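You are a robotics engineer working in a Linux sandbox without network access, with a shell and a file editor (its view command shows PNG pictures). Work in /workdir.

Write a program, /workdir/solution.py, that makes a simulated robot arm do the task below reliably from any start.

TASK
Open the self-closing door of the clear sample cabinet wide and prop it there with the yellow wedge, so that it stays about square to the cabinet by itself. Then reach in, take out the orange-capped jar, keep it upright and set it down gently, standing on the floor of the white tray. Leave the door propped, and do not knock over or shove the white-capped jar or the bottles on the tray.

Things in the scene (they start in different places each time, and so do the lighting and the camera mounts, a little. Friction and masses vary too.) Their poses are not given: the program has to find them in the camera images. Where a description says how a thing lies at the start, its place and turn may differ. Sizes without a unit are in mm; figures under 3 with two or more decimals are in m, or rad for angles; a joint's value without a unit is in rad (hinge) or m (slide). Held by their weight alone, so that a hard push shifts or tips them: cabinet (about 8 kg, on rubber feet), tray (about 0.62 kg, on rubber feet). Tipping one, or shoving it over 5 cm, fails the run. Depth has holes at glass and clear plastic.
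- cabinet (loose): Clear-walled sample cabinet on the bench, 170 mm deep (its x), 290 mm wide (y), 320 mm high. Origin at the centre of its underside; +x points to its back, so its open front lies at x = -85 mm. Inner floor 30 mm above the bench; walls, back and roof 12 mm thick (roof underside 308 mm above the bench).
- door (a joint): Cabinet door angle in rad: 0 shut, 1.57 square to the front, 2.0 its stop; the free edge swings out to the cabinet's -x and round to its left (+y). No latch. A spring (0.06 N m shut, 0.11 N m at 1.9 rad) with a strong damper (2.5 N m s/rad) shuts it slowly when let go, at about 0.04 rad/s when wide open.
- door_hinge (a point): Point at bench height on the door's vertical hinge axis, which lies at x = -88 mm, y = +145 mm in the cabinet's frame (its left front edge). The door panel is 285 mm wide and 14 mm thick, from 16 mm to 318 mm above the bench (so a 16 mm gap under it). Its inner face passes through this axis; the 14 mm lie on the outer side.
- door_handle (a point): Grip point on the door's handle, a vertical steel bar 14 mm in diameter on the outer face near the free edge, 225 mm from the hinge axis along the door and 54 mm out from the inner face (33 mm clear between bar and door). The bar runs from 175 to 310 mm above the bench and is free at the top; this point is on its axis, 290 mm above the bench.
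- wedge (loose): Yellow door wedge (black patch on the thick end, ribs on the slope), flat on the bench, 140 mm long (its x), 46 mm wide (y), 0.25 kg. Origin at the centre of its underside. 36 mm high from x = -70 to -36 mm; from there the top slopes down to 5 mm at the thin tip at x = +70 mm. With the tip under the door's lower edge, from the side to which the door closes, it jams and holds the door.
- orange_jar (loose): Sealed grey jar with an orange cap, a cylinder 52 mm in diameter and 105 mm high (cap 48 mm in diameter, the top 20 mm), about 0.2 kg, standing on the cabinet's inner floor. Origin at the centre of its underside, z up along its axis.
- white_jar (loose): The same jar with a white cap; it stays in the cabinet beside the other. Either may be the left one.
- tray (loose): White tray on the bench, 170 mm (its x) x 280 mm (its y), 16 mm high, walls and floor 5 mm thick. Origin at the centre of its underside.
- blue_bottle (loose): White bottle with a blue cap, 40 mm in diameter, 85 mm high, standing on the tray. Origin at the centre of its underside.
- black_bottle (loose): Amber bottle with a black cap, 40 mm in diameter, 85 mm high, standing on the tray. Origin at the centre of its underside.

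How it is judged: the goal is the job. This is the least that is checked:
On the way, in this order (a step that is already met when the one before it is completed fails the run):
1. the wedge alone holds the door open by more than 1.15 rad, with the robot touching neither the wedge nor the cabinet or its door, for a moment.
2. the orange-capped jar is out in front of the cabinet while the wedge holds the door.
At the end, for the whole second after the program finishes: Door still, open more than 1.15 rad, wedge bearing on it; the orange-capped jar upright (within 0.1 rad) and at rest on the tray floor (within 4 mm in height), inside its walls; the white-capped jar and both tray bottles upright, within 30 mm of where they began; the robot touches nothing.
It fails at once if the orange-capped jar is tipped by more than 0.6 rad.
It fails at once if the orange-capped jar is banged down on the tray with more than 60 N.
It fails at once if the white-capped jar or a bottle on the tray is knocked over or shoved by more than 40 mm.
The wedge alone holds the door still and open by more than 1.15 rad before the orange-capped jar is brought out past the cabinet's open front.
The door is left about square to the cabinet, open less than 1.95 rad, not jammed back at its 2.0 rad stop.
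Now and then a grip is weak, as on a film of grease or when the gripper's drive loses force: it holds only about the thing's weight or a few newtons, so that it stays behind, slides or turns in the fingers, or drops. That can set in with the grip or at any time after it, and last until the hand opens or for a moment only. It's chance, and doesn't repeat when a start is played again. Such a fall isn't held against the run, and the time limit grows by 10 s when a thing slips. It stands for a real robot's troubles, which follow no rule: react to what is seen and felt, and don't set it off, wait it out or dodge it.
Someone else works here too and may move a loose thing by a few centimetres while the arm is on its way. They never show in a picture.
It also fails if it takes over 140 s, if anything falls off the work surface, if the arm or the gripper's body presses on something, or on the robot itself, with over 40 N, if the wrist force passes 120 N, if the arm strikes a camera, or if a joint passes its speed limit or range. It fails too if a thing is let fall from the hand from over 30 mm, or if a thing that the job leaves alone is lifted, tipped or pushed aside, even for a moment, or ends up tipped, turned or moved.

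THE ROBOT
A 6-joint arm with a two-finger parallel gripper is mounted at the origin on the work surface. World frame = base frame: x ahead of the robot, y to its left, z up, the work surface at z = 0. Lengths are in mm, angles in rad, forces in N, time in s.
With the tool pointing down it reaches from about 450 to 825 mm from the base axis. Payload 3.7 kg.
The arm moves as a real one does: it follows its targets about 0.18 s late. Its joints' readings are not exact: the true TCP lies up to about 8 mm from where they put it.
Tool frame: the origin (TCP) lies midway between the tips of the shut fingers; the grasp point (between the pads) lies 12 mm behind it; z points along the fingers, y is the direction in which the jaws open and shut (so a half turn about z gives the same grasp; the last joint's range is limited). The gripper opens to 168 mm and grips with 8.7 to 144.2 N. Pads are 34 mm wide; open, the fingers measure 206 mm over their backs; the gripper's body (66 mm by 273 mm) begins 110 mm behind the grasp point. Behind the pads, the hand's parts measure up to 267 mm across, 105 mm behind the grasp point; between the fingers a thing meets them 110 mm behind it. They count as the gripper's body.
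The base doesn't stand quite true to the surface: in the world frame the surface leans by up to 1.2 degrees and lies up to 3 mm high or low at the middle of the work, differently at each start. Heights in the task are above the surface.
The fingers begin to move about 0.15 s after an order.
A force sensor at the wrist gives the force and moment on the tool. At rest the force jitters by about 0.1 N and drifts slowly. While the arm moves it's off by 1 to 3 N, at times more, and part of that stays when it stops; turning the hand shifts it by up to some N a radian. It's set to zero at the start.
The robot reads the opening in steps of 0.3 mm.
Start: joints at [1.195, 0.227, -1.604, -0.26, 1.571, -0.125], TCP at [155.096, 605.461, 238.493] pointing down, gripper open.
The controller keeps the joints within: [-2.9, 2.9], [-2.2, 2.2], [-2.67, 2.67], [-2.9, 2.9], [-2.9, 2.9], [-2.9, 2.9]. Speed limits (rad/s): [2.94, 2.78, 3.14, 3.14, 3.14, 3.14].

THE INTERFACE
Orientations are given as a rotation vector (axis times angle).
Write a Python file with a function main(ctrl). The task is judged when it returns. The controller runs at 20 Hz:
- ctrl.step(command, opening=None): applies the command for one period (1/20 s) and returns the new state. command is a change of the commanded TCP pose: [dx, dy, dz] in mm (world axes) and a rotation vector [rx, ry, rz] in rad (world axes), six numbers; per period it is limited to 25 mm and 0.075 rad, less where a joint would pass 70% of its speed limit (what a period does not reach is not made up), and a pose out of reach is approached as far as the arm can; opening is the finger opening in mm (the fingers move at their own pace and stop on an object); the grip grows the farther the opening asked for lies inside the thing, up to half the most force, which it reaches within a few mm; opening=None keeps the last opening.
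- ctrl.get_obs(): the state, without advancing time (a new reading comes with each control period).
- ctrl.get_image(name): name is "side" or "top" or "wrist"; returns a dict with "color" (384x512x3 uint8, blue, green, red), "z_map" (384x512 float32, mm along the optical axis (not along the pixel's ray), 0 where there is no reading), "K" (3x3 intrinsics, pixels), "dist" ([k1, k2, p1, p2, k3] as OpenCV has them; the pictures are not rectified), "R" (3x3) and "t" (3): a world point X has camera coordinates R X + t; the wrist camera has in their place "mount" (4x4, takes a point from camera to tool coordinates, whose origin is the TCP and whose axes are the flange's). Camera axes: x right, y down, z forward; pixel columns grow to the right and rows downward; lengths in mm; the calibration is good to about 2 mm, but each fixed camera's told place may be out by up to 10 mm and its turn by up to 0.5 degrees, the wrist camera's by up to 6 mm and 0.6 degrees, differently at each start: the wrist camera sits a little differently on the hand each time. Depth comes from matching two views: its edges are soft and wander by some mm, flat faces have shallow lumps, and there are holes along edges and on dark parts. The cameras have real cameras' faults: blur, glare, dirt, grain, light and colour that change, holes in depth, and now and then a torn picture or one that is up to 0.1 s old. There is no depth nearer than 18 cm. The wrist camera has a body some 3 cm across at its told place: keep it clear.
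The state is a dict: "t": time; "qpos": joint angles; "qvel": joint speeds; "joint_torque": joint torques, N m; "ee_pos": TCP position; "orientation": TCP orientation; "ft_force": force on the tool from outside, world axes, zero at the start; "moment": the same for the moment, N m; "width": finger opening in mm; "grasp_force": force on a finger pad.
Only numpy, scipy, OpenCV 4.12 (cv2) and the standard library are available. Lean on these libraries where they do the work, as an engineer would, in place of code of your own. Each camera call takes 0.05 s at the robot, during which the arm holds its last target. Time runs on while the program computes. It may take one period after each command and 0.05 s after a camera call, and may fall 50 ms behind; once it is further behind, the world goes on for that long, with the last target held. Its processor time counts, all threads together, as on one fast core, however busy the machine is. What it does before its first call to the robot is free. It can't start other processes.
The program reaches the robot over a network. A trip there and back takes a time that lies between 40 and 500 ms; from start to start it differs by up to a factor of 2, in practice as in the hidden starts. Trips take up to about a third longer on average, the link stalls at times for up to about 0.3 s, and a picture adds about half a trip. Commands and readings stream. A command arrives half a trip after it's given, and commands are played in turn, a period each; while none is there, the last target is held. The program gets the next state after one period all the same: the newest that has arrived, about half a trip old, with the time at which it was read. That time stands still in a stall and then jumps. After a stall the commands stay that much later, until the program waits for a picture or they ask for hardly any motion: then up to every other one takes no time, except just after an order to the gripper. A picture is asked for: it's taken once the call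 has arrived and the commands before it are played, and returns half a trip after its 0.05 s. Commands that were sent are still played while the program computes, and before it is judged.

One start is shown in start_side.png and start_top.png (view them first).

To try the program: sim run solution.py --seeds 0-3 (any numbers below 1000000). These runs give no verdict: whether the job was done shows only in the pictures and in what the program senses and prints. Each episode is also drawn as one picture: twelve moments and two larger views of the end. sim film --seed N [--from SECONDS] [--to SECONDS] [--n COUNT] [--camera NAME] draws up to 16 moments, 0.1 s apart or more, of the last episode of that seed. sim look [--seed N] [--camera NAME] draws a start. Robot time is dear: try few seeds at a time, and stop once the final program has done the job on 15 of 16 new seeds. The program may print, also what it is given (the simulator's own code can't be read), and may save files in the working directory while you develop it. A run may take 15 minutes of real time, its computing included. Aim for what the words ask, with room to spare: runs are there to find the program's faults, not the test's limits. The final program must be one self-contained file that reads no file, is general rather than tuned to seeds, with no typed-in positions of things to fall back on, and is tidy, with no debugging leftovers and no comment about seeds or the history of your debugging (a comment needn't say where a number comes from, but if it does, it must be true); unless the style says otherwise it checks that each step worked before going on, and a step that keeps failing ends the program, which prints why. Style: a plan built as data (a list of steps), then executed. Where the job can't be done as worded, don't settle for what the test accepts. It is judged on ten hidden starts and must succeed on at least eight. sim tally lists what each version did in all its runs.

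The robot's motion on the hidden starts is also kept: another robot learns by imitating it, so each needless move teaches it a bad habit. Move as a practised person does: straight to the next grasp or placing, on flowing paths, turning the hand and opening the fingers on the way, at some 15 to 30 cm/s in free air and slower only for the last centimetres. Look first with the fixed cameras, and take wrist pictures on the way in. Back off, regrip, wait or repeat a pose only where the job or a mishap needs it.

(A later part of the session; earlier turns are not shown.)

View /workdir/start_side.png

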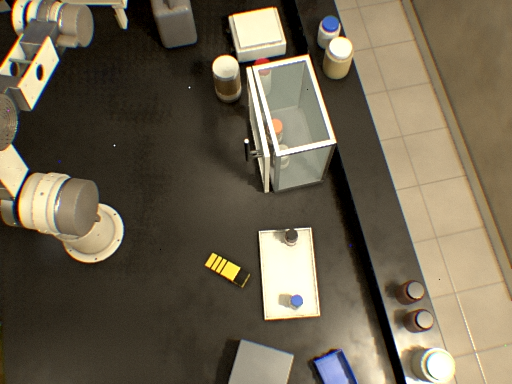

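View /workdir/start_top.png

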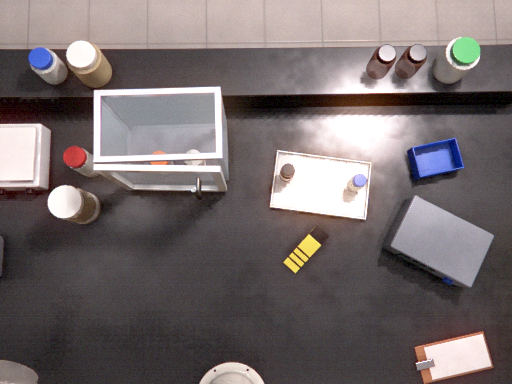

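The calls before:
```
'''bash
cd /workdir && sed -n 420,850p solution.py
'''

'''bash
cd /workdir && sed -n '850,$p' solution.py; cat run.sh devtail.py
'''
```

```text


def fit_floor(shot, cabinet):
    """The cabinet's place refined on its floor's side and back edges, seen through the open door."""
    local = to_local(cabinet, shot.points[np.abs(shot.points[:, 2] - CABINET_FLOOR) < 3, :2])
    local = local[(local[:, 0] > -65) & (local[:, 0] < 95) & (np.abs(local[:, 1]) < 150)]
    if len(local) < 1000:
        raise StepFailed("the cabinet's floor is not seen")
    yaw = (np.radians(cv2.minAreaRect(local.astype(np.float32))[2]) + np.pi / 4) % (np.pi / 2) - np.pi / 4
    (_, right), (back, left) = np.percentile(turned(local, -yaw), [0.1, 99.9], axis=0)
    if abs(left - right - 2 * CABINET_INSIDE[1]) > 7 or abs(yaw) > 0.06:
        raise StepFailed("the edges of the cabinet's floor are not seen")
    centre = turned([back - CABINET_INSIDE[0], (left + right) / 2], yaw)
    return np.r_[to_bench(cabinet, centre), cabinet[2] + yaw]


Cap = namedtuple("Cap", "xy top orange")


def find_caps(shot, centre, radius, low, high, size, cell=2.0):
    """Round, level tops of about this size between two heights, nearest to `centre` first."""
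    z = shot.points[:, 2]
    near = (z > low) & (z < high) & (np.abs(shot.points[:, :2] - centre).max(1) < radius)
    points, colors = shot.points[near], shot.colors[near].astype(float)
    corner, cells = centre - radius, np.full(2, int(2 * radius / cell) + 2)
    seen = ndimage.binary_closing(height_map(points, corner, cells, cell)[1])
    labels, count = ndimage.label(ndimage.binary_opening(seen, np.ones((2, 2))))
    blob = labels[tuple(np.round((points[:, :2] - corner) / cell).astype(int).T)]
    caps = []
    for label in range(1, count + 1):
        member = blob == label
        if member.sum() < 12:
            continue
        top = np.percentile(points[member, 2], 70)
        member &= np.abs(points[:, 2] - top) < 2 * cell
        middle = np.median(points[member, :2], 0)
        member &= np.linalg.norm(points[:, :2] - middle, axis=1) < 0.8 * size
        if member.sum() < 12:
            continue
        xy, spread = cv2.minEnclosingCircle(points[member, :2].astype(np.float32))
        filled = height_map(points[member], corner, cells, cell)[1].sum() * cell ** 2
        if spread < 0.7 * size and filled > 0.35 * np.pi * size ** 2 / 4:
            blue, _, red = np.median(colors[member], 0)
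            caps.append(Cap(np.array(xy), top, (red - blue) / (red + blue + 1)))
    return sorted(caps, key=lambda cap: np.linalg.norm(cap.xy - centre))


def jar_axis(shot, cap):
    """Where a standing jar's axis is, refined on the side of its body."""
    below = cap.top - shot.points[:, 2]
    xy = shot.points[(below > 23) & (below < 65), :2]
    xy = xy[np.abs(np.linalg.norm(xy - cap.xy, axis=1) - JAR_SIZE / 2) < 6][::4]
    if len(xy) < 60:
        return cap.xy
    return least_squares(lambda axis: np.linalg.norm(xy - axis, axis=1) - JAR_SIZE / 2, cap.xy,
                         loss="cauchy", xtol=1e-5).x


def orange_map(image, to_world, cabinet, grid):
    """How orange a fixed camera sees each point of a grid at the height of the jars' caps."""
    flat = np.c_[to_bench(cabinet, grid.reshape(-1, 2)), np.full(grid.size // 2, CABINET_FLOOR + JAR_HEIGHT)]
    pixels = cv2.projectPoints(to_world(flat), cv2.Rodrigues(image["R"])[0], image["t"],
                               image["K"], image["dist"])[0]
    color = cv2.remap(image["color"], pixels.reshape(grid.shape).astype(np.float32), None, cv2.INTER_LINEAR)
    redness = cv2.cvtColor(color, cv2.COLOR_BGR2YCrCb)[..., 1].astype(np.float32)
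    return redness - np.median(redness)


# ---------------------------------------------------------------- robot

FAST, CARRY, NEAR, TOUCH = 280.0, 200.0, 90.0, 12.0     # mm/s
FORCE_LIMIT = 45.0


class Robot:
    """Moves the hand, works the gripper and takes pictures, all in the bench frame."""

    def __init__(self, ctrl):
        self.ctrl = ctrl
        self.obs = ctrl.get_obs()
        self.sent = self.obs["ee_pos"], Rotation.from_rotvec(self.obs["orientation"])
        self.opening = self.obs["width"]
        self.lean, self.floor = Rotation.identity(), 0.0
        self.camera_error = None
        self.is_closed = False      # whether the fingers were last ordered to grip
        self.way_out = []           # legs that free the hand from what it last let go of

    @property
    def time(self):
        return self.obs["t"]

    @property
    def pose(self):
        position, rotation = self.sent
        yaw, pitch, _ = (self.lean.inv() * rotation).as_euler("ZYX")
        return np.r_[self.lean.inv().apply(position - [0, 0, self.floor]), yaw, -pitch]

    @property
    def reached(self):
        """Where the TCP last was; it trails the commanded pose."""
        return self.lean.inv().apply(self.obs["ee_pos"] - [0, 0, self.floor])

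    def step(self, pose=None):
        command = np.zeros(6)
        if pose is not None:
            position = self.lean.apply(pose[:3]) + [0, 0, self.floor]
            rotation = self.lean * hand_rotation(pose)
            command = np.r_[position - self.sent[0], (rotation * self.sent[1].inv()).as_rotvec()]
            self.sent = position, rotation
        self.obs = self.ctrl.step(command, self.opening)

    def hold(self, seconds):
        for _ in range(round(seconds / PERIOD)):
            self.step()

    def move(self, legs, opening=None, holding=None):
        """Follow the way out, then the legs; the fingers go to `opening` once they are free.

        Fails if the hand runs into something or the grip on the thing `holding` is lost.
        """
        way_out, self.way_out = self.way_out, []
        poses = trajectory(self.pose, way_out + list(legs))
        free = np.linalg.norm(poses[:, :3] - way_out[-1][0][:3], axis=1).argmin() if way_out else 0
        width, force, loose = self.obs["width"], np.linalg.norm(self.obs["ft_force"]), 0
        for index, pose in enumerate(poses):
            if opening is not None and index >= free:
                self.opening = opening
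            self.step(pose)
            if np.linalg.norm(self.obs["ft_force"]) > force + FORCE_LIMIT:
                self.move([(poses[max(index - 14, 0)], NEAR)])
                raise StepFailed("the hand ran into something")
            if holding:
                lost = self.obs["grasp_force"] < 0.5 or abs(self.obs["width"] - width) > 5
                loose = loose + 1 if lost else 0
                if loose >= 2:
                    raise StepFailed(f"the {holding} slipped from the fingers")

    def close(self, opening):
        self.opening, self.is_closed = opening, True
        self.step()

    def await_grip(self, size, name):
        """Wait until the closing fingers bear on a thing of about this size."""
        deadline = self.time + 1.3
        while self.time < deadline:
            if self.obs["grasp_force"] > 2 and abs(self.obs["width"] - size) < 5:
                return self.hold(PERIOD)
            self.step()
        raise StepFailed(f"the fingers closed without finding the {name}")

    def release(self, opening, way_out):
        self.opening, self.is_closed = opening, False
        self.hold(0.25)
        self.way_out = way_out

    def picture(self, camera):
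        image = self.ctrl.get_image(camera)
        self.obs = self.ctrl.get_obs()
        return image

    def overview(self, image):
        """A fixed camera's points, levelled on the bench as that camera sees it."""
        points, colors = camera_points(image)
        points = (points - image["t"]) @ image["R"]
        plane = bench_plane(points)
        points = leaning(plane).inv().apply(points - [0, 0, plane[2]])
        return Shot(points, colors, self.time), plane

    def look(self, ground, settle):
        """The wrist camera's points without the fingers.

        Also renews the bench's height near the hand; ground(xy) is the height of what lies on it.
        """
        self.hold(settle)
        for _ in range(3):
            image = self.picture("wrist")
            if np.abs(self.obs["qvel"]).max() < 0.04:
                break
        points, colors = camera_points(image)
        points = points @ image["mount"][:3, :3].T + image["mount"][:3, 3]
        if self.camera_error is None:
            self.camera_error = finger_offset(points, self.obs["width"])
        points -= self.camera_error
        gap = np.abs(points[:, 1]) - self.obs["width"] / 2
        other = ~((np.abs(points[:, 0]) < 26) & (gap > -3) & (gap < 28) & (points[:, 2] < 5))
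        rotation = Rotation.from_rotvec(self.obs["orientation"])
        if np.linalg.norm(self.obs["ee_pos"] - self.sent[0]) > 8 or (rotation * self.sent[1].inv()).magnitude() > 0.04:
            self.sent = self.obs["ee_pos"], rotation
        origin = self.reached
        points = points[other] @ (self.lean.inv() * rotation).as_matrix().T + origin
        near = points[::7][np.abs(points[::7, :2] - origin[:2]).max(1) < 150]
        excess = near[:, 2] - ground(near[:, :2])
        excess = excess[np.abs(excess) < 20]
        rise = np.median(excess) if len(excess) > 100 else 0.0
        self.floor += rise
        return Shot(points - [0, 0, rise], colors[other], self.time)


# ---------------------------------------------------------------- the job

WORK_AREA = ((250, -650), (850, 550))       # the bench in front of the robot and in its reach
DOOR_WIDE = 1.86
DOOR_SQUARE, DOOR_ROOMY = 1.63, 1.75    # propped; the jar on the hinge side needs the extra room
HANDLE_OPENING, WEDGE_OPENING, JAR_OPENING = 28.0, 66.0, 59.0
HANDLE_SQUEEZE, WEDGE_SQUEEZE, JAR_SQUEEZE = 0.8, 0.75, 1.0
WEDGE_GRIP_X, WEDGE_GRIP_Z = -36.0, 19.0
JAR_GRIP_Z, JAR_GRIP_DEPTH, JAR_LIFT = 76.0, 7.0, 12.0
CARRY_HEIGHT = 29.0         # of the jar's underside: just over the tray's rim
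ALL_YAWS = np.arange(0, 2 * np.pi, 0.26)
SAFE_ROOM = 24.0


class Job:
    """What is known about the scene, and the actions that the plan is made of."""

    def __init__(self, ctrl):
        self.robot = Robot(ctrl)
        self.cabinet = self.wedge = self.tray = None
        self.top_error = np.zeros(2)    # from the top camera's x, y to the hand's
        self.door_seen = None           # angle, time, closing rate
        self.bottles, self.white_jar = [], None
        self.jar = None                 # x, y, z of the orange-capped jar's underside
        self.wedge_sag = 0.0            # how much lower the wedge hangs than it was gripped
        self.jar_tilt = None            # the hand's tilt at which the held jar is upright
        self.jar_sag = 0.0
        self.close_up = None            # the last wrist shot of the wedge
        self.bench = None               # a top shot, to find free bench in

    # -- the scene

    def door(self, ahead=0.0):
        angle, time, rate = self.door_seen
        return max(angle - rate * (self.robot.time + ahead - time), 0.0)

    def ground(self, xy):
        in_cabinet = (np.abs(to_local(self.cabinet, xy)) < [85, 145]).all(1)
        in_tray = (np.abs(to_local(self.tray, xy)) < TRAY_HALF).all(1)
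        return CABINET_FLOOR * in_cabinet + TRAY_FLOOR * in_tray

    def from_hand(self, settle=0.2):
        return self.robot.look(self.ground, settle)

    def from_above(self):
        """A top shot without the gripper's body, shifted to agree with the wrist camera."""
        shot, _ = self.robot.overview(self.robot.picture("top"))
        points, pose = shot.points + np.r_[self.top_error, 0], self.robot.pose
        in_tool = (points - pose[:3]) @ hand_rotation(pose).as_matrix()
        other = box_distance(in_tool, *BODY_BOX) > 14
        return Shot(points[other], shot.colors[other], shot.time)

    def measure_door(self, shot, low, high):
        return find_door(shot, fit_roof(shot, self.cabinet), np.arange(max(low, 0), high, 0.008))

    def measure_tray(self, shot, radius, cell):
        tray = find_tray(shot, around(self.tray, radius), self.tray[2] + np.arange(-0.2, 0.21, 0.05), cell)
        caps = find_caps(shot, tray[:2], 170, BOTTLE_TOP - 22, BOTTLE_TOP + 9, BOTTLE_SIZE - 4, cell)
        bottles = [cap.xy for cap in caps if (np.abs(to_local(tray, cap.xy)) < TRAY_HALF).all()]
        if len(bottles) < 2:
            raise StepFailed("the bottles on the tray are not seen")
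        self.tray, self.bottles = tray, bottles

    def room(self, poses, opening, door=None, load=(), give=0.0, with_jar=False):
        """How far each pose keeps the hand and arm from harm."""
        cylinders = [(xy, BOTTLE_SIZE, BOTTLE_TOP) for xy in self.bottles]
        if self.white_jar is not None:
            cylinders.append((self.white_jar, JAR_SIZE, CABINET_FLOOR + JAR_HEIGHT))
        if with_jar:
            cylinders.append((self.jar[:2], JAR_SIZE, self.jar[2] + JAR_HEIGHT))
        return hand_room(poses, np.vstack([hand_spheres(opening), *load]), self.cabinet,
                         self.door() if door is None else door, cylinders, give)

    def route(self, goal, opening, speed=FAST, load=(), rises=(0, 50, 110, 200)):
        """Legs of a short, clear way from where the hand gets free to the goal."""
        start = self.robot.way_out[-1][0] if self.robot.way_out else self.robot.pose
        door = self.door(1.0)
        ends = np.array([start, goal])
        end_room = self.room(ends, opening, door, load, with_jar=True)
        fold = min(arm_room(ends).min() - 1, 3)

        def is_clear(poses):
            away = np.linalg.norm((poses[:, None] - ends) * POSE_SCALE, axis=2)
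            needed = np.minimum((end_room - 4 + 0.1 * away).min(1), SAFE_ROOM) * share
            clear = arm_room(poses) >= fold - 6 * (1 - share)
            if clear.any():
                clear[clear] = self.room(poses[clear], opening, door, load, with_jar=True) >= needed[clear]
            return clear

        entries = [goal] + [shifted(goal, back=back, up=rises[-1], tilt=-goal[4] / 2) for back in (0, 40)]
        for share, entry in product((1.0, 0.5), entries):    # where room is halved, so is the speed
            if is_clear(np.linspace(entry, goal, 6)).all():
                bend = detour(start, entry, is_clear, rises)
                if bend is not None:
                    return [(pose, speed * share) for pose in (bend, entry, goal)]
        raise StepFailed("no clear way for the hand was found")

    def home_in(self, viewpoint, measure, opening, within):
        """Go to viewpoint() and measure() from there; follow up if the thing is not where expected."""
        for _ in range(3):
            pose = viewpoint()
            self.robot.move(self.route(pose, opening), opening)
            measure()
            if np.linalg.norm((viewpoint() - pose) * POSE_SCALE) < within:
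                return
        raise StepFailed("the thing to be grasped does not stay put in the pictures")

    # -- looking first

    def survey(self):
        robot = self.robot
        images = [robot.picture(camera) for camera in ("top", "side")]
        views = [robot.overview(image) for image in images]
        slope = np.mean([plane[:2] for _, plane in views], 0)
        robot.lean, robot.floor = leaning(slope), -slope @ np.mean(WORK_AREA, 0)
        self.bench = top = views[0][0]
        self.cabinet = fit_roof(top, find_cabinet(top, WORK_AREA))
        self.door_seen = find_door(top, self.cabinet, np.arange(0, 2.0, 0.01)), robot.time, DOOR_CLOSING_RATE / 2
        self.wedge = pin_wedge(top, WORK_AREA, ALL_YAWS, 4)
        self.tray = find_tray(top, WORK_AREA, np.arange(-0.6, 0.61, 0.15), 8)
        self.measure_tray(top, 16, 5)

        grid = np.stack(np.meshgrid(np.arange(-65, 51, 4.0), np.arange(-112, 113, 4.0), indexing="ij"), -1)
        redness = 0
        for image, (_, plane) in zip(images, views):
            redness += orange_map(image, lambda p: leaning(plane).apply(p) + [0, 0, plane[2]], self.cabinet, grid)
        spot = np.unravel_index(ndimage.gaussian_filter(redness, 3.5).argmax(), redness.shape)
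        self.jar = np.r_[to_bench(self.cabinet, grid[spot]), CABINET_FLOOR]

    # -- the door

    def handle_pose(self, angle, z=HANDLE_TOP - 30):
        """Fingers on the bar from above, one of them between the bar and the door."""
        door = door_place(self.cabinet, angle)
        return np.r_[to_bench(door, HANDLE), z, door[2] + np.pi / 2, 0]

    def measure_handle(self):
        """Place door and cabinet by the wrist camera: the bar fixes where, the top edge which way."""
        shot = self.from_hand()
        bars = find_caps(shot, self.handle_pose(self.door())[:2], 70, HANDLE_TOP - 9, HANDLE_TOP + 4,
                         HANDLE_SIZE, 1.0)
        if not bars:
            raise StepFailed("the handle is not seen")
        bar = bars[0].xy
        yaws = self.cabinet[2] - self.door() + np.arange(-0.3, 0.3, 0.004)
        edge = roof_points(shot)[::5, :2] - bar
        support = [np.maximum(1 - ((turned(edge, -yaw)[:, 0] + HANDLE[0] + 7) / 9) ** 2, 0).sum()
                   for yaw in yaws]
        if max(support) < 100:
            raise StepFailed("the door's top edge is not seen beside the handle")
        yaw = yaws[np.argmax(support)]
        cabinet = np.r_[bar - turned(HANDLE, yaw) - turned(HINGE, self.cabinet[2]), self.cabinet[2]]
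        self.shift_scene(cabinet[:2] - self.cabinet[:2])
        self.door_seen = cabinet[2] - yaw, shot.time, self.door_seen[2]

    def shift_scene(self, shift):
        self.top_error = self.top_error + shift
        self.cabinet, self.wedge, self.tray, self.jar = (
            thing + np.r_[shift, 0] for thing in (self.cabinet, self.wedge, self.tray, self.jar))
        self.bottles = [xy + shift for xy in self.bottles]

    def grip_handle(self):
        robot = self.robot
        self.home_in(lambda: self.handle_pose(self.door(2.0), CABINET_TOP + 45), self.measure_handle,
                     WEDGE_OPENING, 60)
        angle, _, _ = self.door_seen
        if angle > 0.02:
            angle = self.door(1.0)
        pose = self.handle_pose(angle)
        robot.move([(self.handle_pose(angle, CABINET_TOP + 15), NEAR), (pose, NEAR)], HANDLE_OPENING)
        robot.close(HANDLE_SIZE - HANDLE_SQUEEZE)
        self.door_seen = angle, robot.time, 0.0
        robot.await_grip(HANDLE_SIZE, "handle")

    def let_go_of_handle(self):
        pose = self.robot.pose
        self.robot.release(HANDLE_OPENING, [(np.r_[pose[:2], CABINET_TOP + 30, pose[3:]], CARRY)])

    def swing_door(self):
        angles = np.linspace(self.door_seen[0], DOOR_WIDE, 25)[1:]
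        self.robot.move([(self.handle_pose(angle), 170) for angle in angles], holding="handle")
        self.let_go_of_handle()
        self.door_seen = DOOR_WIDE, self.robot.time, DOOR_CLOSING_RATE
        shot = self.from_above()
        if self.measure_door(shot, 0, 2.05) < DOOR_WIDE - 0.2:
            raise StepFailed("the door did not come open with the hand")
        self.spot_wedge(shot)
        above = self.robot.way_out[-1][0]
        past_door = to_bench(door_place(self.cabinet, DOOR_WIDE), [60, HANDLE[1] + 20])
        self.robot.way_out.append((np.r_[past_door, above[2:]], FAST))

    def door_is_wide(self):
        return self.door() > DOOR_WIDE - 0.12

    def recover_door(self):
        """Free the hand and see how far the door is open now."""
        robot = self.robot
        if robot.is_closed:
            x, y = to_local(door_place(self.cabinet, 0), robot.reached[:2])
            angle = np.arctan2(-x, -y) - np.arctan2(*-HANDLE)
            self.door_seen = angle, robot.time, DOOR_CLOSING_RATE
        if HANDLE_TOP - 40 < robot.pose[2] < CABINET_TOP:
            self.let_go_of_handle()
        shot = self.from_above()
        self.door_seen = self.measure_door(shot, 0, self.door() + 0.3), shot.time, DOOR_CLOSING_RATE

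    # -- the wedge

    def spot_wedge(self, shot):
        """Renew the wedge's place from above, unless the arm hides it."""
        with suppress(StepFailed):
            self.wedge = pin_wedge(shot, WORK_AREA, ALL_YAWS, 4)

    def wedge_pose(self, wedge, aside=0.0, x=WEDGE_GRIP_X, tilt=0.0):
        """The hand on the wedge at point x of its length, camera on the side away from the tip.

        With `aside` the hand keeps that far to the right, and the closing jaws draw the wedge over.
        """
        z = np.interp(x, [WEDGE_GRIP_X, 0], [WEDGE_GRIP_Z, 11]) + 12 * np.sin(tilt)
        return np.r_[to_bench(wedge, [x, aside]), z, wrap(wedge[2] + np.pi), tilt]

    def wedge_room(self, wedge, grasp, door):
        """Room for the hand on its last way down to the wedge; the arm's own room counts fourfold."""
        pose = self.wedge_pose(wedge, *grasp)
        way = [pose, withdrawn(pose, 50)]
        return min(self.room(way, WEDGE_OPENING + 2 * grasp[0], door).min(), 4 * arm_room(way).min())

    def straight_grasp(self, wedge, margin):
        """The grasp from straight above, with the door open, that has this much room; None if none has."""
        for aside in (0, 10, 20, 30):
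            if self.wedge_room(wedge, [aside], DOOR_WIDE) > margin:
                return [aside]
        return None
```

```text
        return None

    def measure_wedge(self):
        self.close_up = self.from_hand()
        self.wedge = pin_wedge(self.close_up, around(self.wedge, 90), ALL_YAWS, 2)

    def take_wedge(self, choose_grasp):
        """Look at the wedge from just above it, come down and start closing the fingers."""
        def grasp():
            chosen = choose_grasp()
            if chosen is None or self.wedge_room(self.wedge, chosen, self.door()) < 6:
                raise StepFailed("the hand has no room at the wedge", "clear wedge")
            return chosen

        self.home_in(lambda: withdrawn(self.wedge_pose(self.wedge, *grasp()), 50), self.measure_wedge,
                     WEDGE_OPENING + 2 * grasp()[0], 80)
        pose, opening = self.wedge_pose(self.wedge, *grasp()), WEDGE_OPENING + 2 * grasp()[0]
        x, y = np.abs(to_local(pose[[0, 1, 3]], self.close_up.points[:, :2])).T
        under_fingers = (x < 17) & (np.abs(y - (opening + FINGER_THICKNESS) / 2) < FINGER_THICKNESS / 2)
        if (self.close_up.points[under_fingers, 2] > pose[2] + 3).sum() > 80:
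            raise StepFailed("something lies where the fingers would come down")
        self.robot.move([(withdrawn(pose, 32), NEAR), (pose, NEAR)], opening)
        self.robot.close(WEDGE_SIZE - WEDGE_SQUEEZE)

    def let_go_of_wedge(self):
        pose = self.robot.pose
        self.robot.release(WEDGE_OPENING, [(withdrawn(pose, max(60 - pose[2], 0)), CARRY)])

    def wedge_in_sweep(self, wedge, margin):
        """Whether the door would meet the wedge on its way open."""
        outline = to_bench(wedge, [(x, y) for x in np.linspace(-70, 35, 6) for y in (-23, 23)])
        near = np.linalg.norm(outline - to_bench(self.cabinet, HINGE), axis=1).min() < DOOR_WIDTH + margin
        return near and to_local(door_place(self.cabinet, self.door()), wedge[:2])[0] < 0

    def wedge_is_clear(self):
        return self.straight_grasp(self.wedge, 22) is not None and not self.wedge_in_sweep(self.wedge, 5)

    def wedge_shift(self):
        """A grasp on the wedge that keeps clear of cabinet and handle, and the nearest good place for it."""
        grasps = [(aside, x, tilt) for tilt in np.arange(0, 0.61, 0.15) for aside in (0, 30) for x in (-36, -18, 0)]
        rooms = [self.wedge_room(self.wedge, grasp, self.door()) for grasp in grasps]
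        if max(rooms) < 20:
            return None
        grasp = grasps[np.minimum(rooms, 30).argmax()]
        start = self.wedge_pose(self.wedge, *grasp)
        things = self.bench.points[(self.bench.points[:, 2] > 45) & (self.bench.points[:, 2] < 300), :2][::9]
        for shift in sorted(product(range(-120, 41, 20), range(-240, 1, 20), [0]), key=np.linalg.norm):
            wedge = self.wedge + shift
            outline = to_bench(wedge, [(x, y) for x in (-70, 0, 70) for y in (-40, 40)])
            pose = self.wedge_pose(wedge, 0, *grasp[1:])
            if (not self.wedge_in_sweep(wedge, 25)
                    and (np.abs(to_local(self.tray, outline)) > TRAY_HALF + 15).any(1).all()
                    and (np.abs(to_local(wedge, things)) > [95, 65]).any(1).all()
                    and arm_room([pose, withdrawn(pose, 45)]).min() > 3
                    and self.room(np.linspace(start, pose, 4), WEDGE_SIZE).min() > 15
                    and self.straight_grasp(wedge, 35)):
                return grasp, wedge
        return None

    def clear_wedge(self):
        """Shift the wedge to the nearest handy bit of empty bench."""
        robot = self.robot
        shift = self.wedge_shift()
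        if shift is None:
            if self.door() > 1.0:
                raise StepFailed("the hand cannot get at the wedge")
            print("The wedge lies too close to the shut door to be shifted; opening the door first.")
            return
        grasp, place = shift
        self.take_wedge(lambda: grasp)
        robot.await_grip(WEDGE_SIZE, "wedge")
        self.wedge = np.r_[place[:2], self.wedge[2]]
        pose = self.wedge_pose(self.wedge, 0, *grasp[1:])
        robot.move([(shifted(robot.pose, up=8), NEAR), (shifted(pose, up=8), CARRY), (shifted(pose, up=1), NEAR / 2)],
                   holding="wedge")
        self.let_go_of_wedge()

    def wedge_at_door(self):
        """Whether the wedge lies with its tip at or under the door."""
        x, y = to_local(door_place(self.cabinet, self.door()), to_bench(self.wedge, [70, 0]))
        return -70 < x < 15 and -DOOR_WIDTH - 20 < y < 0

    def wedge_slide(self, delay):
        """Wedge places from just short of the door, as it will stand after `delay`, to propping it."""
        propped = DOOR_ROOMY if to_local(self.cabinet, self.jar[:2])[1] > -10 else DOOR_SQUARE
        found, met = min(self.door(delay), propped), min(self.door(delay + 0.8), propped)
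        for along in (200, 190, 180, 170, 160):
            places = [self.propping_place(found, along, short=70 - WEDGE_JAM + 22)]
            places += [self.propping_place(angle, along) for angle in np.linspace(met, propped, 5)]
            poses = [self.wedge_pose(place) for place in places]
            if arm_room(poses).min() > 6:
                break
        if not self.wedge_at_door() and self.room(poses[0], WEDGE_SIZE, found)[0] < 15:
            raise StepFailed("the door has shut too far to be wedged", "clear wedge")
        return places, propped

    def grip_wedge(self):
        self.wedge_slide(delay=7.5)
        self.take_wedge(lambda: self.straight_grasp(self.wedge, 16))
        self.wedge_sag = 0.0
        shot = self.from_above()
        angle = self.measure_door(shot, self.door() - 0.4, self.door() + 0.4)
        self.door_seen = angle, shot.time, DOOR_CLOSING_RATE
        self.robot.await_grip(WEDGE_SIZE, "wedge")

    def propping_place(self, angle, along, short=0.0):
        """The wedge jammed under the door at this angle and distance from the hinge, or short of it."""
        door = door_place(self.cabinet, angle)
        return np.r_[to_bench(door, [WEDGE_JAM + short, -along]), door[2] + np.pi]

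    def carry_wedge(self):
        """Carry the wedge low to the door, tip first, and see how it hangs in the fingers."""
        robot = self.robot
        places, _ = self.wedge_slide(delay=3.4)
        corners = [[-106, y, 12, 5] for y in (-23, 23)] + [[26, y, 10, 10] for y in (-16, 16)]
        robot.way_out = [(shifted(robot.pose, up=24), NEAR)]
        robot.move(self.route(shifted(self.wedge_pose(places[0]), up=14), WEDGE_SIZE, CARRY, corners, rises=[0]),
                   holding="wedge")
        points, pose = self.from_hand(0.15).points, robot.pose
        thick_end = (np.abs(to_local(pose[[0, 1, 3]], points[:, :2]) - [13, 0]) < 13).all(1)
        if thick_end.sum() > 50:
            self.wedge_sag = pose[2] + WEDGE_HEIGHT - WEDGE_GRIP_Z - np.median(points[thick_end, 2])
        if self.wedge_sag > 11:
            raise StepFailed("the wedge has slid in the fingers")

    def wedge_door(self):
        """Slide the wedge's tip under the door and push on until the door stands square."""
        robot = self.robot
        places, propped = self.wedge_slide(delay=0.2)
        poses = [shifted(self.wedge_pose(place), up=3 + self.wedge_sag) for place in places]
        legs = [(pose, 70) for pose in poses[2:]]
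        if not self.wedge_at_door():
            start = robot.pose
            landing = start + 0.25 * (poses[1] - start)
            landing[2] = poses[1][2]
            legs = [(landing, NEAR), (poses[1], NEAR)] + legs
        robot.move(legs, holding="wedge")
        self.let_go_of_wedge()
        self.wedge, self.door_seen = places[-1], (propped, robot.time, 0.0)

    def recover_wedge(self):
        """Let go, lift the hand and find the door and the wedge again."""
        robot, yaw = self.robot, self.wedge[2]
        if robot.is_closed:
            yaw = robot.pose[3] + np.pi
            self.let_go_of_wedge()
        shot = self.from_above()
        self.door_seen = self.measure_door(shot, 0, 2.05), shot.time, DOOR_CLOSING_RATE
        yaws = yaw + np.arange(-1.3, 1.31, 0.26)
        try:
            self.wedge = pin_wedge(shot, around(robot.pose, 300), yaws, 4)
        except StepFailed:
            robot.move([])
            self.wedge = pin_wedge(self.from_hand(), around(robot.pose, 200), yaws, 2)

    # -- the jar

    def jar_pose(self, jar, yaw, tilt):
        """The hand round the jar's upper body, its fingertips just past the jar's axis."""
        yaw, tilt = np.broadcast_arrays(yaw, tilt)
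        axis = np.stack([np.sin(tilt) * np.cos(yaw), np.sin(tilt) * np.sin(yaw), -np.cos(tilt)], -1)
        position = jar + [0, 0, JAR_GRIP_Z] + JAR_GRIP_DEPTH * axis
        return np.concatenate([position, np.stack([yaw, tilt], -1)], -1)

    def held_jar(self):
        """Where the underside of a jar in the fingers is."""
        pose = self.robot.pose
        return pose[:3] - self.jar_pose(np.zeros(3), *pose[3:])[:3]

    def jar_in_cabinet(self):
        return self.jar[2] > CABINET_FLOOR / 2

    def jar_on_tray(self):
        return (np.abs(to_local(self.tray, self.jar[:2])) < TRAY_HALF - JAR_SIZE / 2).all()

    def hand_is_empty(self):
        return not self.robot.is_closed

    def way_to_jar(self):
        """Poses up to the grasp that leave most room to the walls, the door, the other jar and the arm itself."""
        if self.jar_in_cabinet():
            yaws, tilts = np.meshgrid(np.arange(-0.3, 0.42, 0.02), np.arange(0.74, 0.96, 0.04))
        else:
            yaws, tilts = np.meshgrid(np.arange(-0.3, 0.7, 0.1), np.arange(0.1, 0.81, 0.1))
        grasps = self.jar_pose(self.jar, self.cabinet[2] + yaws.ravel(), tilts.ravel())
        ways = np.stack([shifted(grasps, back=56, up=14, tilt=-0.15), shifted(grasps, back=24, up=4, tilt=-0.05),
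                         grasps], 1)
        arm = arm_room(ways.reshape(-1, 5)).reshape(-1, 3).min(1)
        ways, arm = ways[arm > 2], arm[arm > 2]
        if not len(ways):
            raise StepFailed("the jar is out of the arm's reach")
        room = self.room(ways[:, -1], JAR_OPENING, give=3)
        best = np.argsort(-room)[:40]
        ways, arm, room = ways[best], arm[best], room[best]
        for stage in (0, 1):
            room = np.minimum(room, self.room(ways[:, stage], JAR_OPENING, give=3))
        best = np.argmax(np.minimum(room, 11 if self.jar_in_cabinet() else 30) + 0.03 * np.minimum(arm, 40))
        if room[best] < 2:
            raise StepFailed("the hand has no room at the jar")
        return ways[best]

    def carrying_poses(self, stops):
        """Poses that take the held jar through the stops, the hand turning about it as room requires.

        Where the arm could not fold enough otherwise, the jar may lean by a few degrees.
        """
        stops = [self.held_jar(), *stops]
        points = np.vstack([np.linspace(a, b, 2 + int(np.linalg.norm(b - a) / 26))[1:]
                            for a, b in zip(stops, stops[1:])])
        yaw = self.robot.pose[3]
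        yaws = yaw + 0.07 * np.arange(np.floor((-0.35 - yaw) / 0.07), (0.85 - yaw) / 0.07)
        count = len(yaws)
        yaws, leans = (grid.ravel() for grid in np.meshgrid(yaws, [0, 0.05, 0.1, 0.15, 0.21]))
        poses = self.jar_pose(points[:, None], yaws, self.jar_tilt - leans + np.zeros((len(points), 1)))
        arm = arm_room(poses.reshape(-1, 5)).reshape(poses.shape[:2])
        usable = (arm > np.minimum(arm.max(1, keepdims=True), 4) - 12) & ((leans == 0) | (np.roll(arm, count, 1) < 4))
        room = np.full(arm.shape, -80.0)
        room[usable] = self.room(poses[usable], JAR_SIZE, give=3)
        costs = np.maximum(20 - room, 0) ** 3 / 30 + 4 * np.maximum(4 - arm, 0) ** 2 + 600 * leans ** 2
        costs[0] += 3000 * ((yaws - yaw) ** 2 + (self.jar_tilt - leans - self.robot.pose[4]) ** 2)
        costs[-1] += 100 * (yaws - self.tray[2]) ** 2 + 1e6 * leans
        changes = 300 * ((yaws[:, None] - yaws) ** 2 + (leans[:, None] - leans) ** 2)
        changes += 1e6 * (np.abs(yaws[:, None] - yaws) > 0.15)
        poses = poses[np.arange(len(points)), cheapest_sequence(costs, changes)]
        poses[1:-1, 3:] = (poses[:-2, 3:] + 4 * poses[1:-1, 3:] + poses[2:, 3:]) / 6
        return poses

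    def check_propped(self, shot):
        angle = self.measure_door(shot, 0, 2.05)
        if angle < self.door_seen[0] - 0.1:
            self.door_seen = angle, shot.time, DOOR_CLOSING_RATE
            raise StepFailed("the wedge does not hold the door", "grip wedge")
        self.door_seen = angle, shot.time, 0.0

    def jar_caps(self, shot, cell):
        """The caps of the jars that stand near where the orange-capped one is expected, nearest first."""
        caps = find_caps(shot, self.jar[:2], 170, JAR_HEIGHT - 6, CABINET_FLOOR + JAR_HEIGHT + 8, JAR_SIZE - 2, cell)
        return [cap for cap in caps if abs(cap.top - JAR_HEIGHT - self.ground(cap.xy[None])[0]) < 7]

    def measure_jars(self):
        self.check_propped(self.from_above())
        shot = self.from_hand(0.0)
        if self.jar_in_cabinet():
            self.cabinet = fit_floor(shot, self.cabinet)
        caps = self.jar_caps(shot, 2)
        if len(caps) > 1:
            oranges = sorted(caps, key=lambda cap: -cap.orange)
            if oranges[0].orange - oranges[1].orange > 0.03:
                caps = oranges
            self.white_jar = jar_axis(shot, caps[1])
        elif not caps or self.white_jar is None or np.linalg.norm(caps[0].xy - self.white_jar) < JAR_SIZE / 2:
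            raise StepFailed("the jars are not both seen standing")
        self.jar = np.r_[jar_axis(shot, caps[0]), caps[0].top - JAR_HEIGHT]

    def jar_viewpoint(self):
        """Lined up with the jar, but clear of the cabinet even if the jar is not quite where expected."""
        if self.jar_in_cabinet():
            x, y = to_local(self.cabinet, self.jar[:2])
            side = np.interp(y, [-50, 35], [-0.2, 0.28])
            yaws, back = [self.cabinet[2] + side], (x - CABINET_FRONT + 36) / np.cos(side)
        else:
            yaws, back = self.robot.pose[3] + np.array([0, 0.2, -0.2]), 70
        poses = np.array([shifted(self.jar_pose(self.jar, yaw, tilt), back=back, up=20)
                          for yaw in yaws for tilt in (0.62, 0.55, 0.48, 0.4, 0.3, 0.2, 0.1)])
        return poses[np.minimum(np.minimum(4 * arm_room(poses), self.room(poses, JAR_OPENING) + 6), 24).argmax()]

    def grip_jar(self):
        robot = self.robot
        self.home_in(self.jar_viewpoint, self.measure_jars, JAR_OPENING, 50)
        if self.jar_on_tray():
            return
        way = self.way_to_jar()
        self.jar_tilt, self.jar_sag = way[-1, 4], 0.0
        robot.move(zip(way, (120, NEAR, 50)))
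        robot.close(JAR_SIZE - JAR_SQUEEZE)
        shot = self.from_above()
        self.check_propped(shot)
        self.measure_tray(shot, 60, 5)
        robot.await_grip(JAR_SIZE, "jar")

    def measure_held_jar(self, shot, most_sag):
        """Check that the cap is still about where the fingers took it, and note how far it has sunk."""
        top = self.held_jar() + [0, 0, JAR_HEIGHT]
        caps = find_caps(shot, top[:2], 50, top[2] - 25, top[2] + 10, JAR_SIZE - 2)
        self.jar_sag = top[2] - caps[0].top if caps else JAR_HEIGHT
        if self.jar_sag > most_sag:
            raise StepFailed("the jar has slid in the fingers")

    def tray_spot(self):
        """The place on the tray's floor farthest from the bottles, entered from the robot's side."""
        bottles = to_local(self.tray, self.bottles)
        across = np.arange(-95.0, 96.0, 3.0)
        return to_bench(self.tray, [-10, across[np.abs(across[:, None] - bottles[:, 1]).min(1).argmax()]])

    def carry_jar(self):
        """Lift the jar, draw it out and carry it low, round the bottles, to the tray's front edge."""
        robot = self.robot
        robot.move([(shifted(robot.pose, up=JAR_LIFT if self.jar_in_cabinet() else CARRY_HEIGHT), 60)],
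                   holding="jar")
        self.measure_held_jar(self.from_hand(0.15), 4)
        jar, yaw = self.held_jar(), robot.pose[3]
        stops = [jar]
        if self.jar_in_cabinet():
            depth = to_local(self.cabinet, jar[:2])[0] - CABINET_FRONT + 40
            stops.append(jar - depth / np.cos(yaw - self.cabinet[2]) * np.r_[heading(yaw), 0])
        out = stops[-1]
        goal = np.r_[self.tray_spot() - 85 * heading(self.tray[2]), CARRY_HEIGHT]
        corners = [to_bench(self.cabinet, [CABINET_FRONT - 48, y]) for y in (-90, -150)]
        corners += [xy - 85 * heading(self.tray[2]) for xy in self.bottles]
        for corner in sorted(corners, key=lambda xy: abs(xy[1] - jar[1])):
            share = (corner[1] - stops[-1][1]) / (goal[1] - stops[-1][1])
            if 0 < share < 1 and stops[-1][0] + share * (goal - stops[-1])[0] > corner[0]:
                stops.append(np.r_[corner, CARRY_HEIGHT])
        poses = self.carrying_poses(stops[1:] + [goal])
        leaving = np.linalg.norm(poses[:, :2] - jar[:2], axis=1) < np.linalg.norm(out - jar)
        robot.move(zip(poses, np.where(leaving, 110, CARRY)), holding="jar")

    def set_jar_down(self):
        robot = self.robot
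        shot = self.from_hand()
        self.measure_held_jar(shot, 12)
        sag = self.jar_sag
        self.measure_tray(shot, 60, 3)
        floor = shot.points[(np.abs(to_local(self.tray, shot.points[:, :2])) < TRAY_HALF - 15).all(1), 2]
        floor = floor[np.abs(floor - TRAY_FLOOR) < 9]
        floor = np.median(floor) if len(floor) > 200 else TRAY_FLOOR
        spot = self.tray_spot()
        poses = self.carrying_poses([np.r_[spot - 55 * heading(self.tray[2]), CARRY_HEIGHT + sag],
                                     np.r_[spot, CARRY_HEIGHT - 8 + sag]])
        down = self.jar_pose(np.r_[spot, floor + sag], *poses[-1, 3:])
        self.jar = np.r_[spot, TRAY_FLOOR]
        robot.move([(pose, 130) for pose in poses] + [(shifted(down, up=4), NEAR), (shifted(down, up=-1.5), TOUCH)],
                   holding="jar")
        self.let_go_of_jar()

    def let_go_of_jar(self):
        pose = self.robot.pose
        self.robot.release(JAR_OPENING + 3, [(shifted(pose, back=24, up=10, tilt=-0.05), NEAR),
                                             (shifted(pose, back=58, up=36, tilt=-0.16), CARRY)])

    def recover_jar(self):
        """Stand the jar down if it is still in the fingers, let go and see where it is."""
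        robot = self.robot
        if not robot.is_closed:
            return
        lost_at = robot.reached[:2]
        robot.hold(0.3)
        jar = self.held_jar()
        ground = self.ground(jar[None, :2])[0]
        gap = jar[2] - self.jar_sag - ground
        if robot.obs["grasp_force"] > 2:
            lost_at = jar[:2]
            if gap > 1:
                robot.move([(shifted(robot.pose, up=-gap), 40)])
        self.let_go_of_jar()
        self.jar = np.r_[lost_at, self.ground(lost_at[None])]
        for cap in self.jar_caps(self.from_above(), 4):
            if self.white_jar is None or np.linalg.norm(cap.xy - self.white_jar) > JAR_SIZE / 2:
                self.jar = np.r_[cap.xy, self.ground(cap.xy[None])]
                break

    def confirm(self):
        """From the retreat pose: the jar stands on the tray's floor and the door is still propped."""
        self.robot.move([])
        self.check_propped(self.from_above())
        caps = find_caps(self.from_hand(0.0), self.jar[:2], 60, JAR_HEIGHT - 6, JAR_HEIGHT + 25, JAR_SIZE - 2)
        if not caps or abs(caps[0].top - JAR_HEIGHT - TRAY_FLOOR) > 7:
            raise StepFailed("the jar is not seen standing on the tray")


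# Each action checks its own result and raises StepFailed if it did not work. The executor then
# runs the step's recovery and goes on from the step named by `resume`.
Step = namedtuple("Step", "name action recovery resume skip_if", defaults=[None])
PLAN = [
    Step("survey", Job.survey, None, "survey"),
    Step("clear wedge", Job.clear_wedge, Job.recover_wedge, "clear wedge", skip_if=Job.wedge_is_clear),
    Step("grip handle", Job.grip_handle, Job.recover_door, "grip handle", skip_if=Job.door_is_wide),
    Step("swing door", Job.swing_door, Job.recover_door, "grip handle", skip_if=Job.door_is_wide),
    Step("grip wedge", Job.grip_wedge, Job.recover_wedge, "grip wedge"),
    Step("carry wedge", Job.carry_wedge, Job.recover_wedge, "grip wedge", skip_if=Job.wedge_at_door),
    Step("wedge door", Job.wedge_door, Job.recover_wedge, "grip wedge"),
    Step("grip jar", Job.grip_jar, Job.recover_jar, "grip jar"),
    Step("carry jar", Job.carry_jar, Job.recover_jar, "grip jar", skip_if=Job.hand_is_empty),
    Step("set jar down", Job.set_jar_down, Job.recover_jar, "grip jar", skip_if=Job.hand_is_empty),
    Step("confirm", Job.confirm, None, "grip jar"),
]
ATTEMPTS = 4


def main(ctrl):
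    cv2.setNumThreads(1)
    job = Job(ctrl)
    names = [step.name for step in PLAN]
    failures = dict.fromkeys(names, 0)
    index = 0
    while index < len(PLAN):
        step = PLAN[index]
        try:
            if not (step.skip_if and step.skip_if(job)):
                step.action(job)
            index += 1
        except StepFailed as failure:
            print(f"{job.robot.time:.1f} s, {step.name}: {failure}")
            failures[step.name] += 1
            if failures[step.name] >= ATTEMPTS:
                print(f"Giving up: '{step.name}' failed {ATTEMPTS} times.")
                return
            index = names.index(failure.resume or step.resume)
            try:
                if step.recovery and (job.robot.is_closed or not failure.resume):
                    step.recovery(job)
            except StepFailed as mishap:
                print(f"{job.robot.time:.1f} s, recovering: {mishap}")
    print(f"Done after {job.robot.time:.1f} s.")
#!/bin/bash
cd /workdir; cat solution.py devtail.py > dev.py; [ -n "$FAULT" ] && echo "FAULT=$FAULT" >> dev.py; n=$(ls rec/*.txt 2>/dev/null| wc -l)
sim run dev.py --seeds $1 | grep -v drawn
m=$(ls rec/*.txt | wc -l); if [ -z "$2" ]; then for i in $(seq $n $((m-1))); do echo "== r$i"; cat rec/r$i.txt; done; fi; python3 audit.py $(seq $n $((m-1)))

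# ---- development recorder
import pickle as _pk, os as _os, time as _tm
np.set_printoptions(precision=2,suppress=True,linewidth=200)
_main=main
FAULT=None
class _Rec:
    def __init__(s,c):
        s.c=c; i=0
        while True:
            try: s.f=open(f'rec/r{i}.pkl','xb'); break
            except FileExistsError: i+=1
        pass; s.t=open(f'rec/r{i}.txt','w'); print('rec',i); s.name=''; s.n={}; s.on=s.done=False
        s.put('obs',c.get_obs())
    def put(s,*a): _pk.dump(a,s.f); s.f.flush()
    def say(s,*a): print(*a,file=s.t,flush=True)
    def get_obs(s): return s.c.get_obs()
    def step(s,cmd,op=None):
        s.n[s.name]=s.n.get(s.name,0)+1
        if FAULT and not s.done and s.name==FAULT[0] and s.n[s.name]>=FAULT[1]: s.on=True; s.done=True; s.say('   INJECT',s.c.get_obs()['t'])
        if s.on and not s.job.robot.is_closed: s.on=False
        if s.on: op=FAULT[2]
        o=s.c.step(cmd,op); j=s.job; s.put('step',s.name,np.array(cmd),op,o,(j.cabinet,j.door(),j.white_jar,j.bottles,j.robot.lean.as_rotvec(),j.robot.floor)); return o
    def get_image(s,n):
        im=s.c.get_image(n); s.put('image',s.name,n,im,s.c.get_obs()); return im
def main(ctrl):
    rec=_Rec(ctrl)
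    def wrapit(name,f):
        def g(job):
            rec.name=name; rec.job=job; c=_tm.thread_time()
            try: f(job)
            except StepFailed as e: rec.say('   FAIL',e); raise
            finally:
                r=job.robot
                rec.say('%.1f %s cpu %.2f'%(r.time,name,_tm.thread_time()-c),'door',np.array(job.door_seen),*(('cab',job.cabinet) if name in('survey','grip handle','grip jar') else ()),*(('wedge',job.wedge,'sag %.1f floor %.1f'%(job.wedge_sag,r.floor)) if 'wedge' in name or name=='survey' else ()),*(('jar',job.jar,'sag %.1f'%job.jar_sag,np.round(job.bottles).ravel()) if 'jar' in name else ()),'gf %.1f'%r.obs['grasp_force'], r.camera_error if name=='grip handle' else '')
        return g
    for i,s in enumerate(PLAN): PLAN[i]=s._replace(action=wrapit(s.name,s.action),recovery=s.recovery and wrapit('recover '+s.name,s.recovery))
    ob=Job.way_to_jar
    def bj(j):
        r=ob(j); rec.say('   grasp',r[-1,3:],'room',j.room(r,JAR_OPENING),j.room(r,JAR_OPENING,give=99),'jar',to_local(j.cabinet,j.jar[:2]),'white',j.white_jar is not None and to_local(j.cabinet,j.white_jar)); return r
    Job.way_to_jar=bj
    _main(rec)
```

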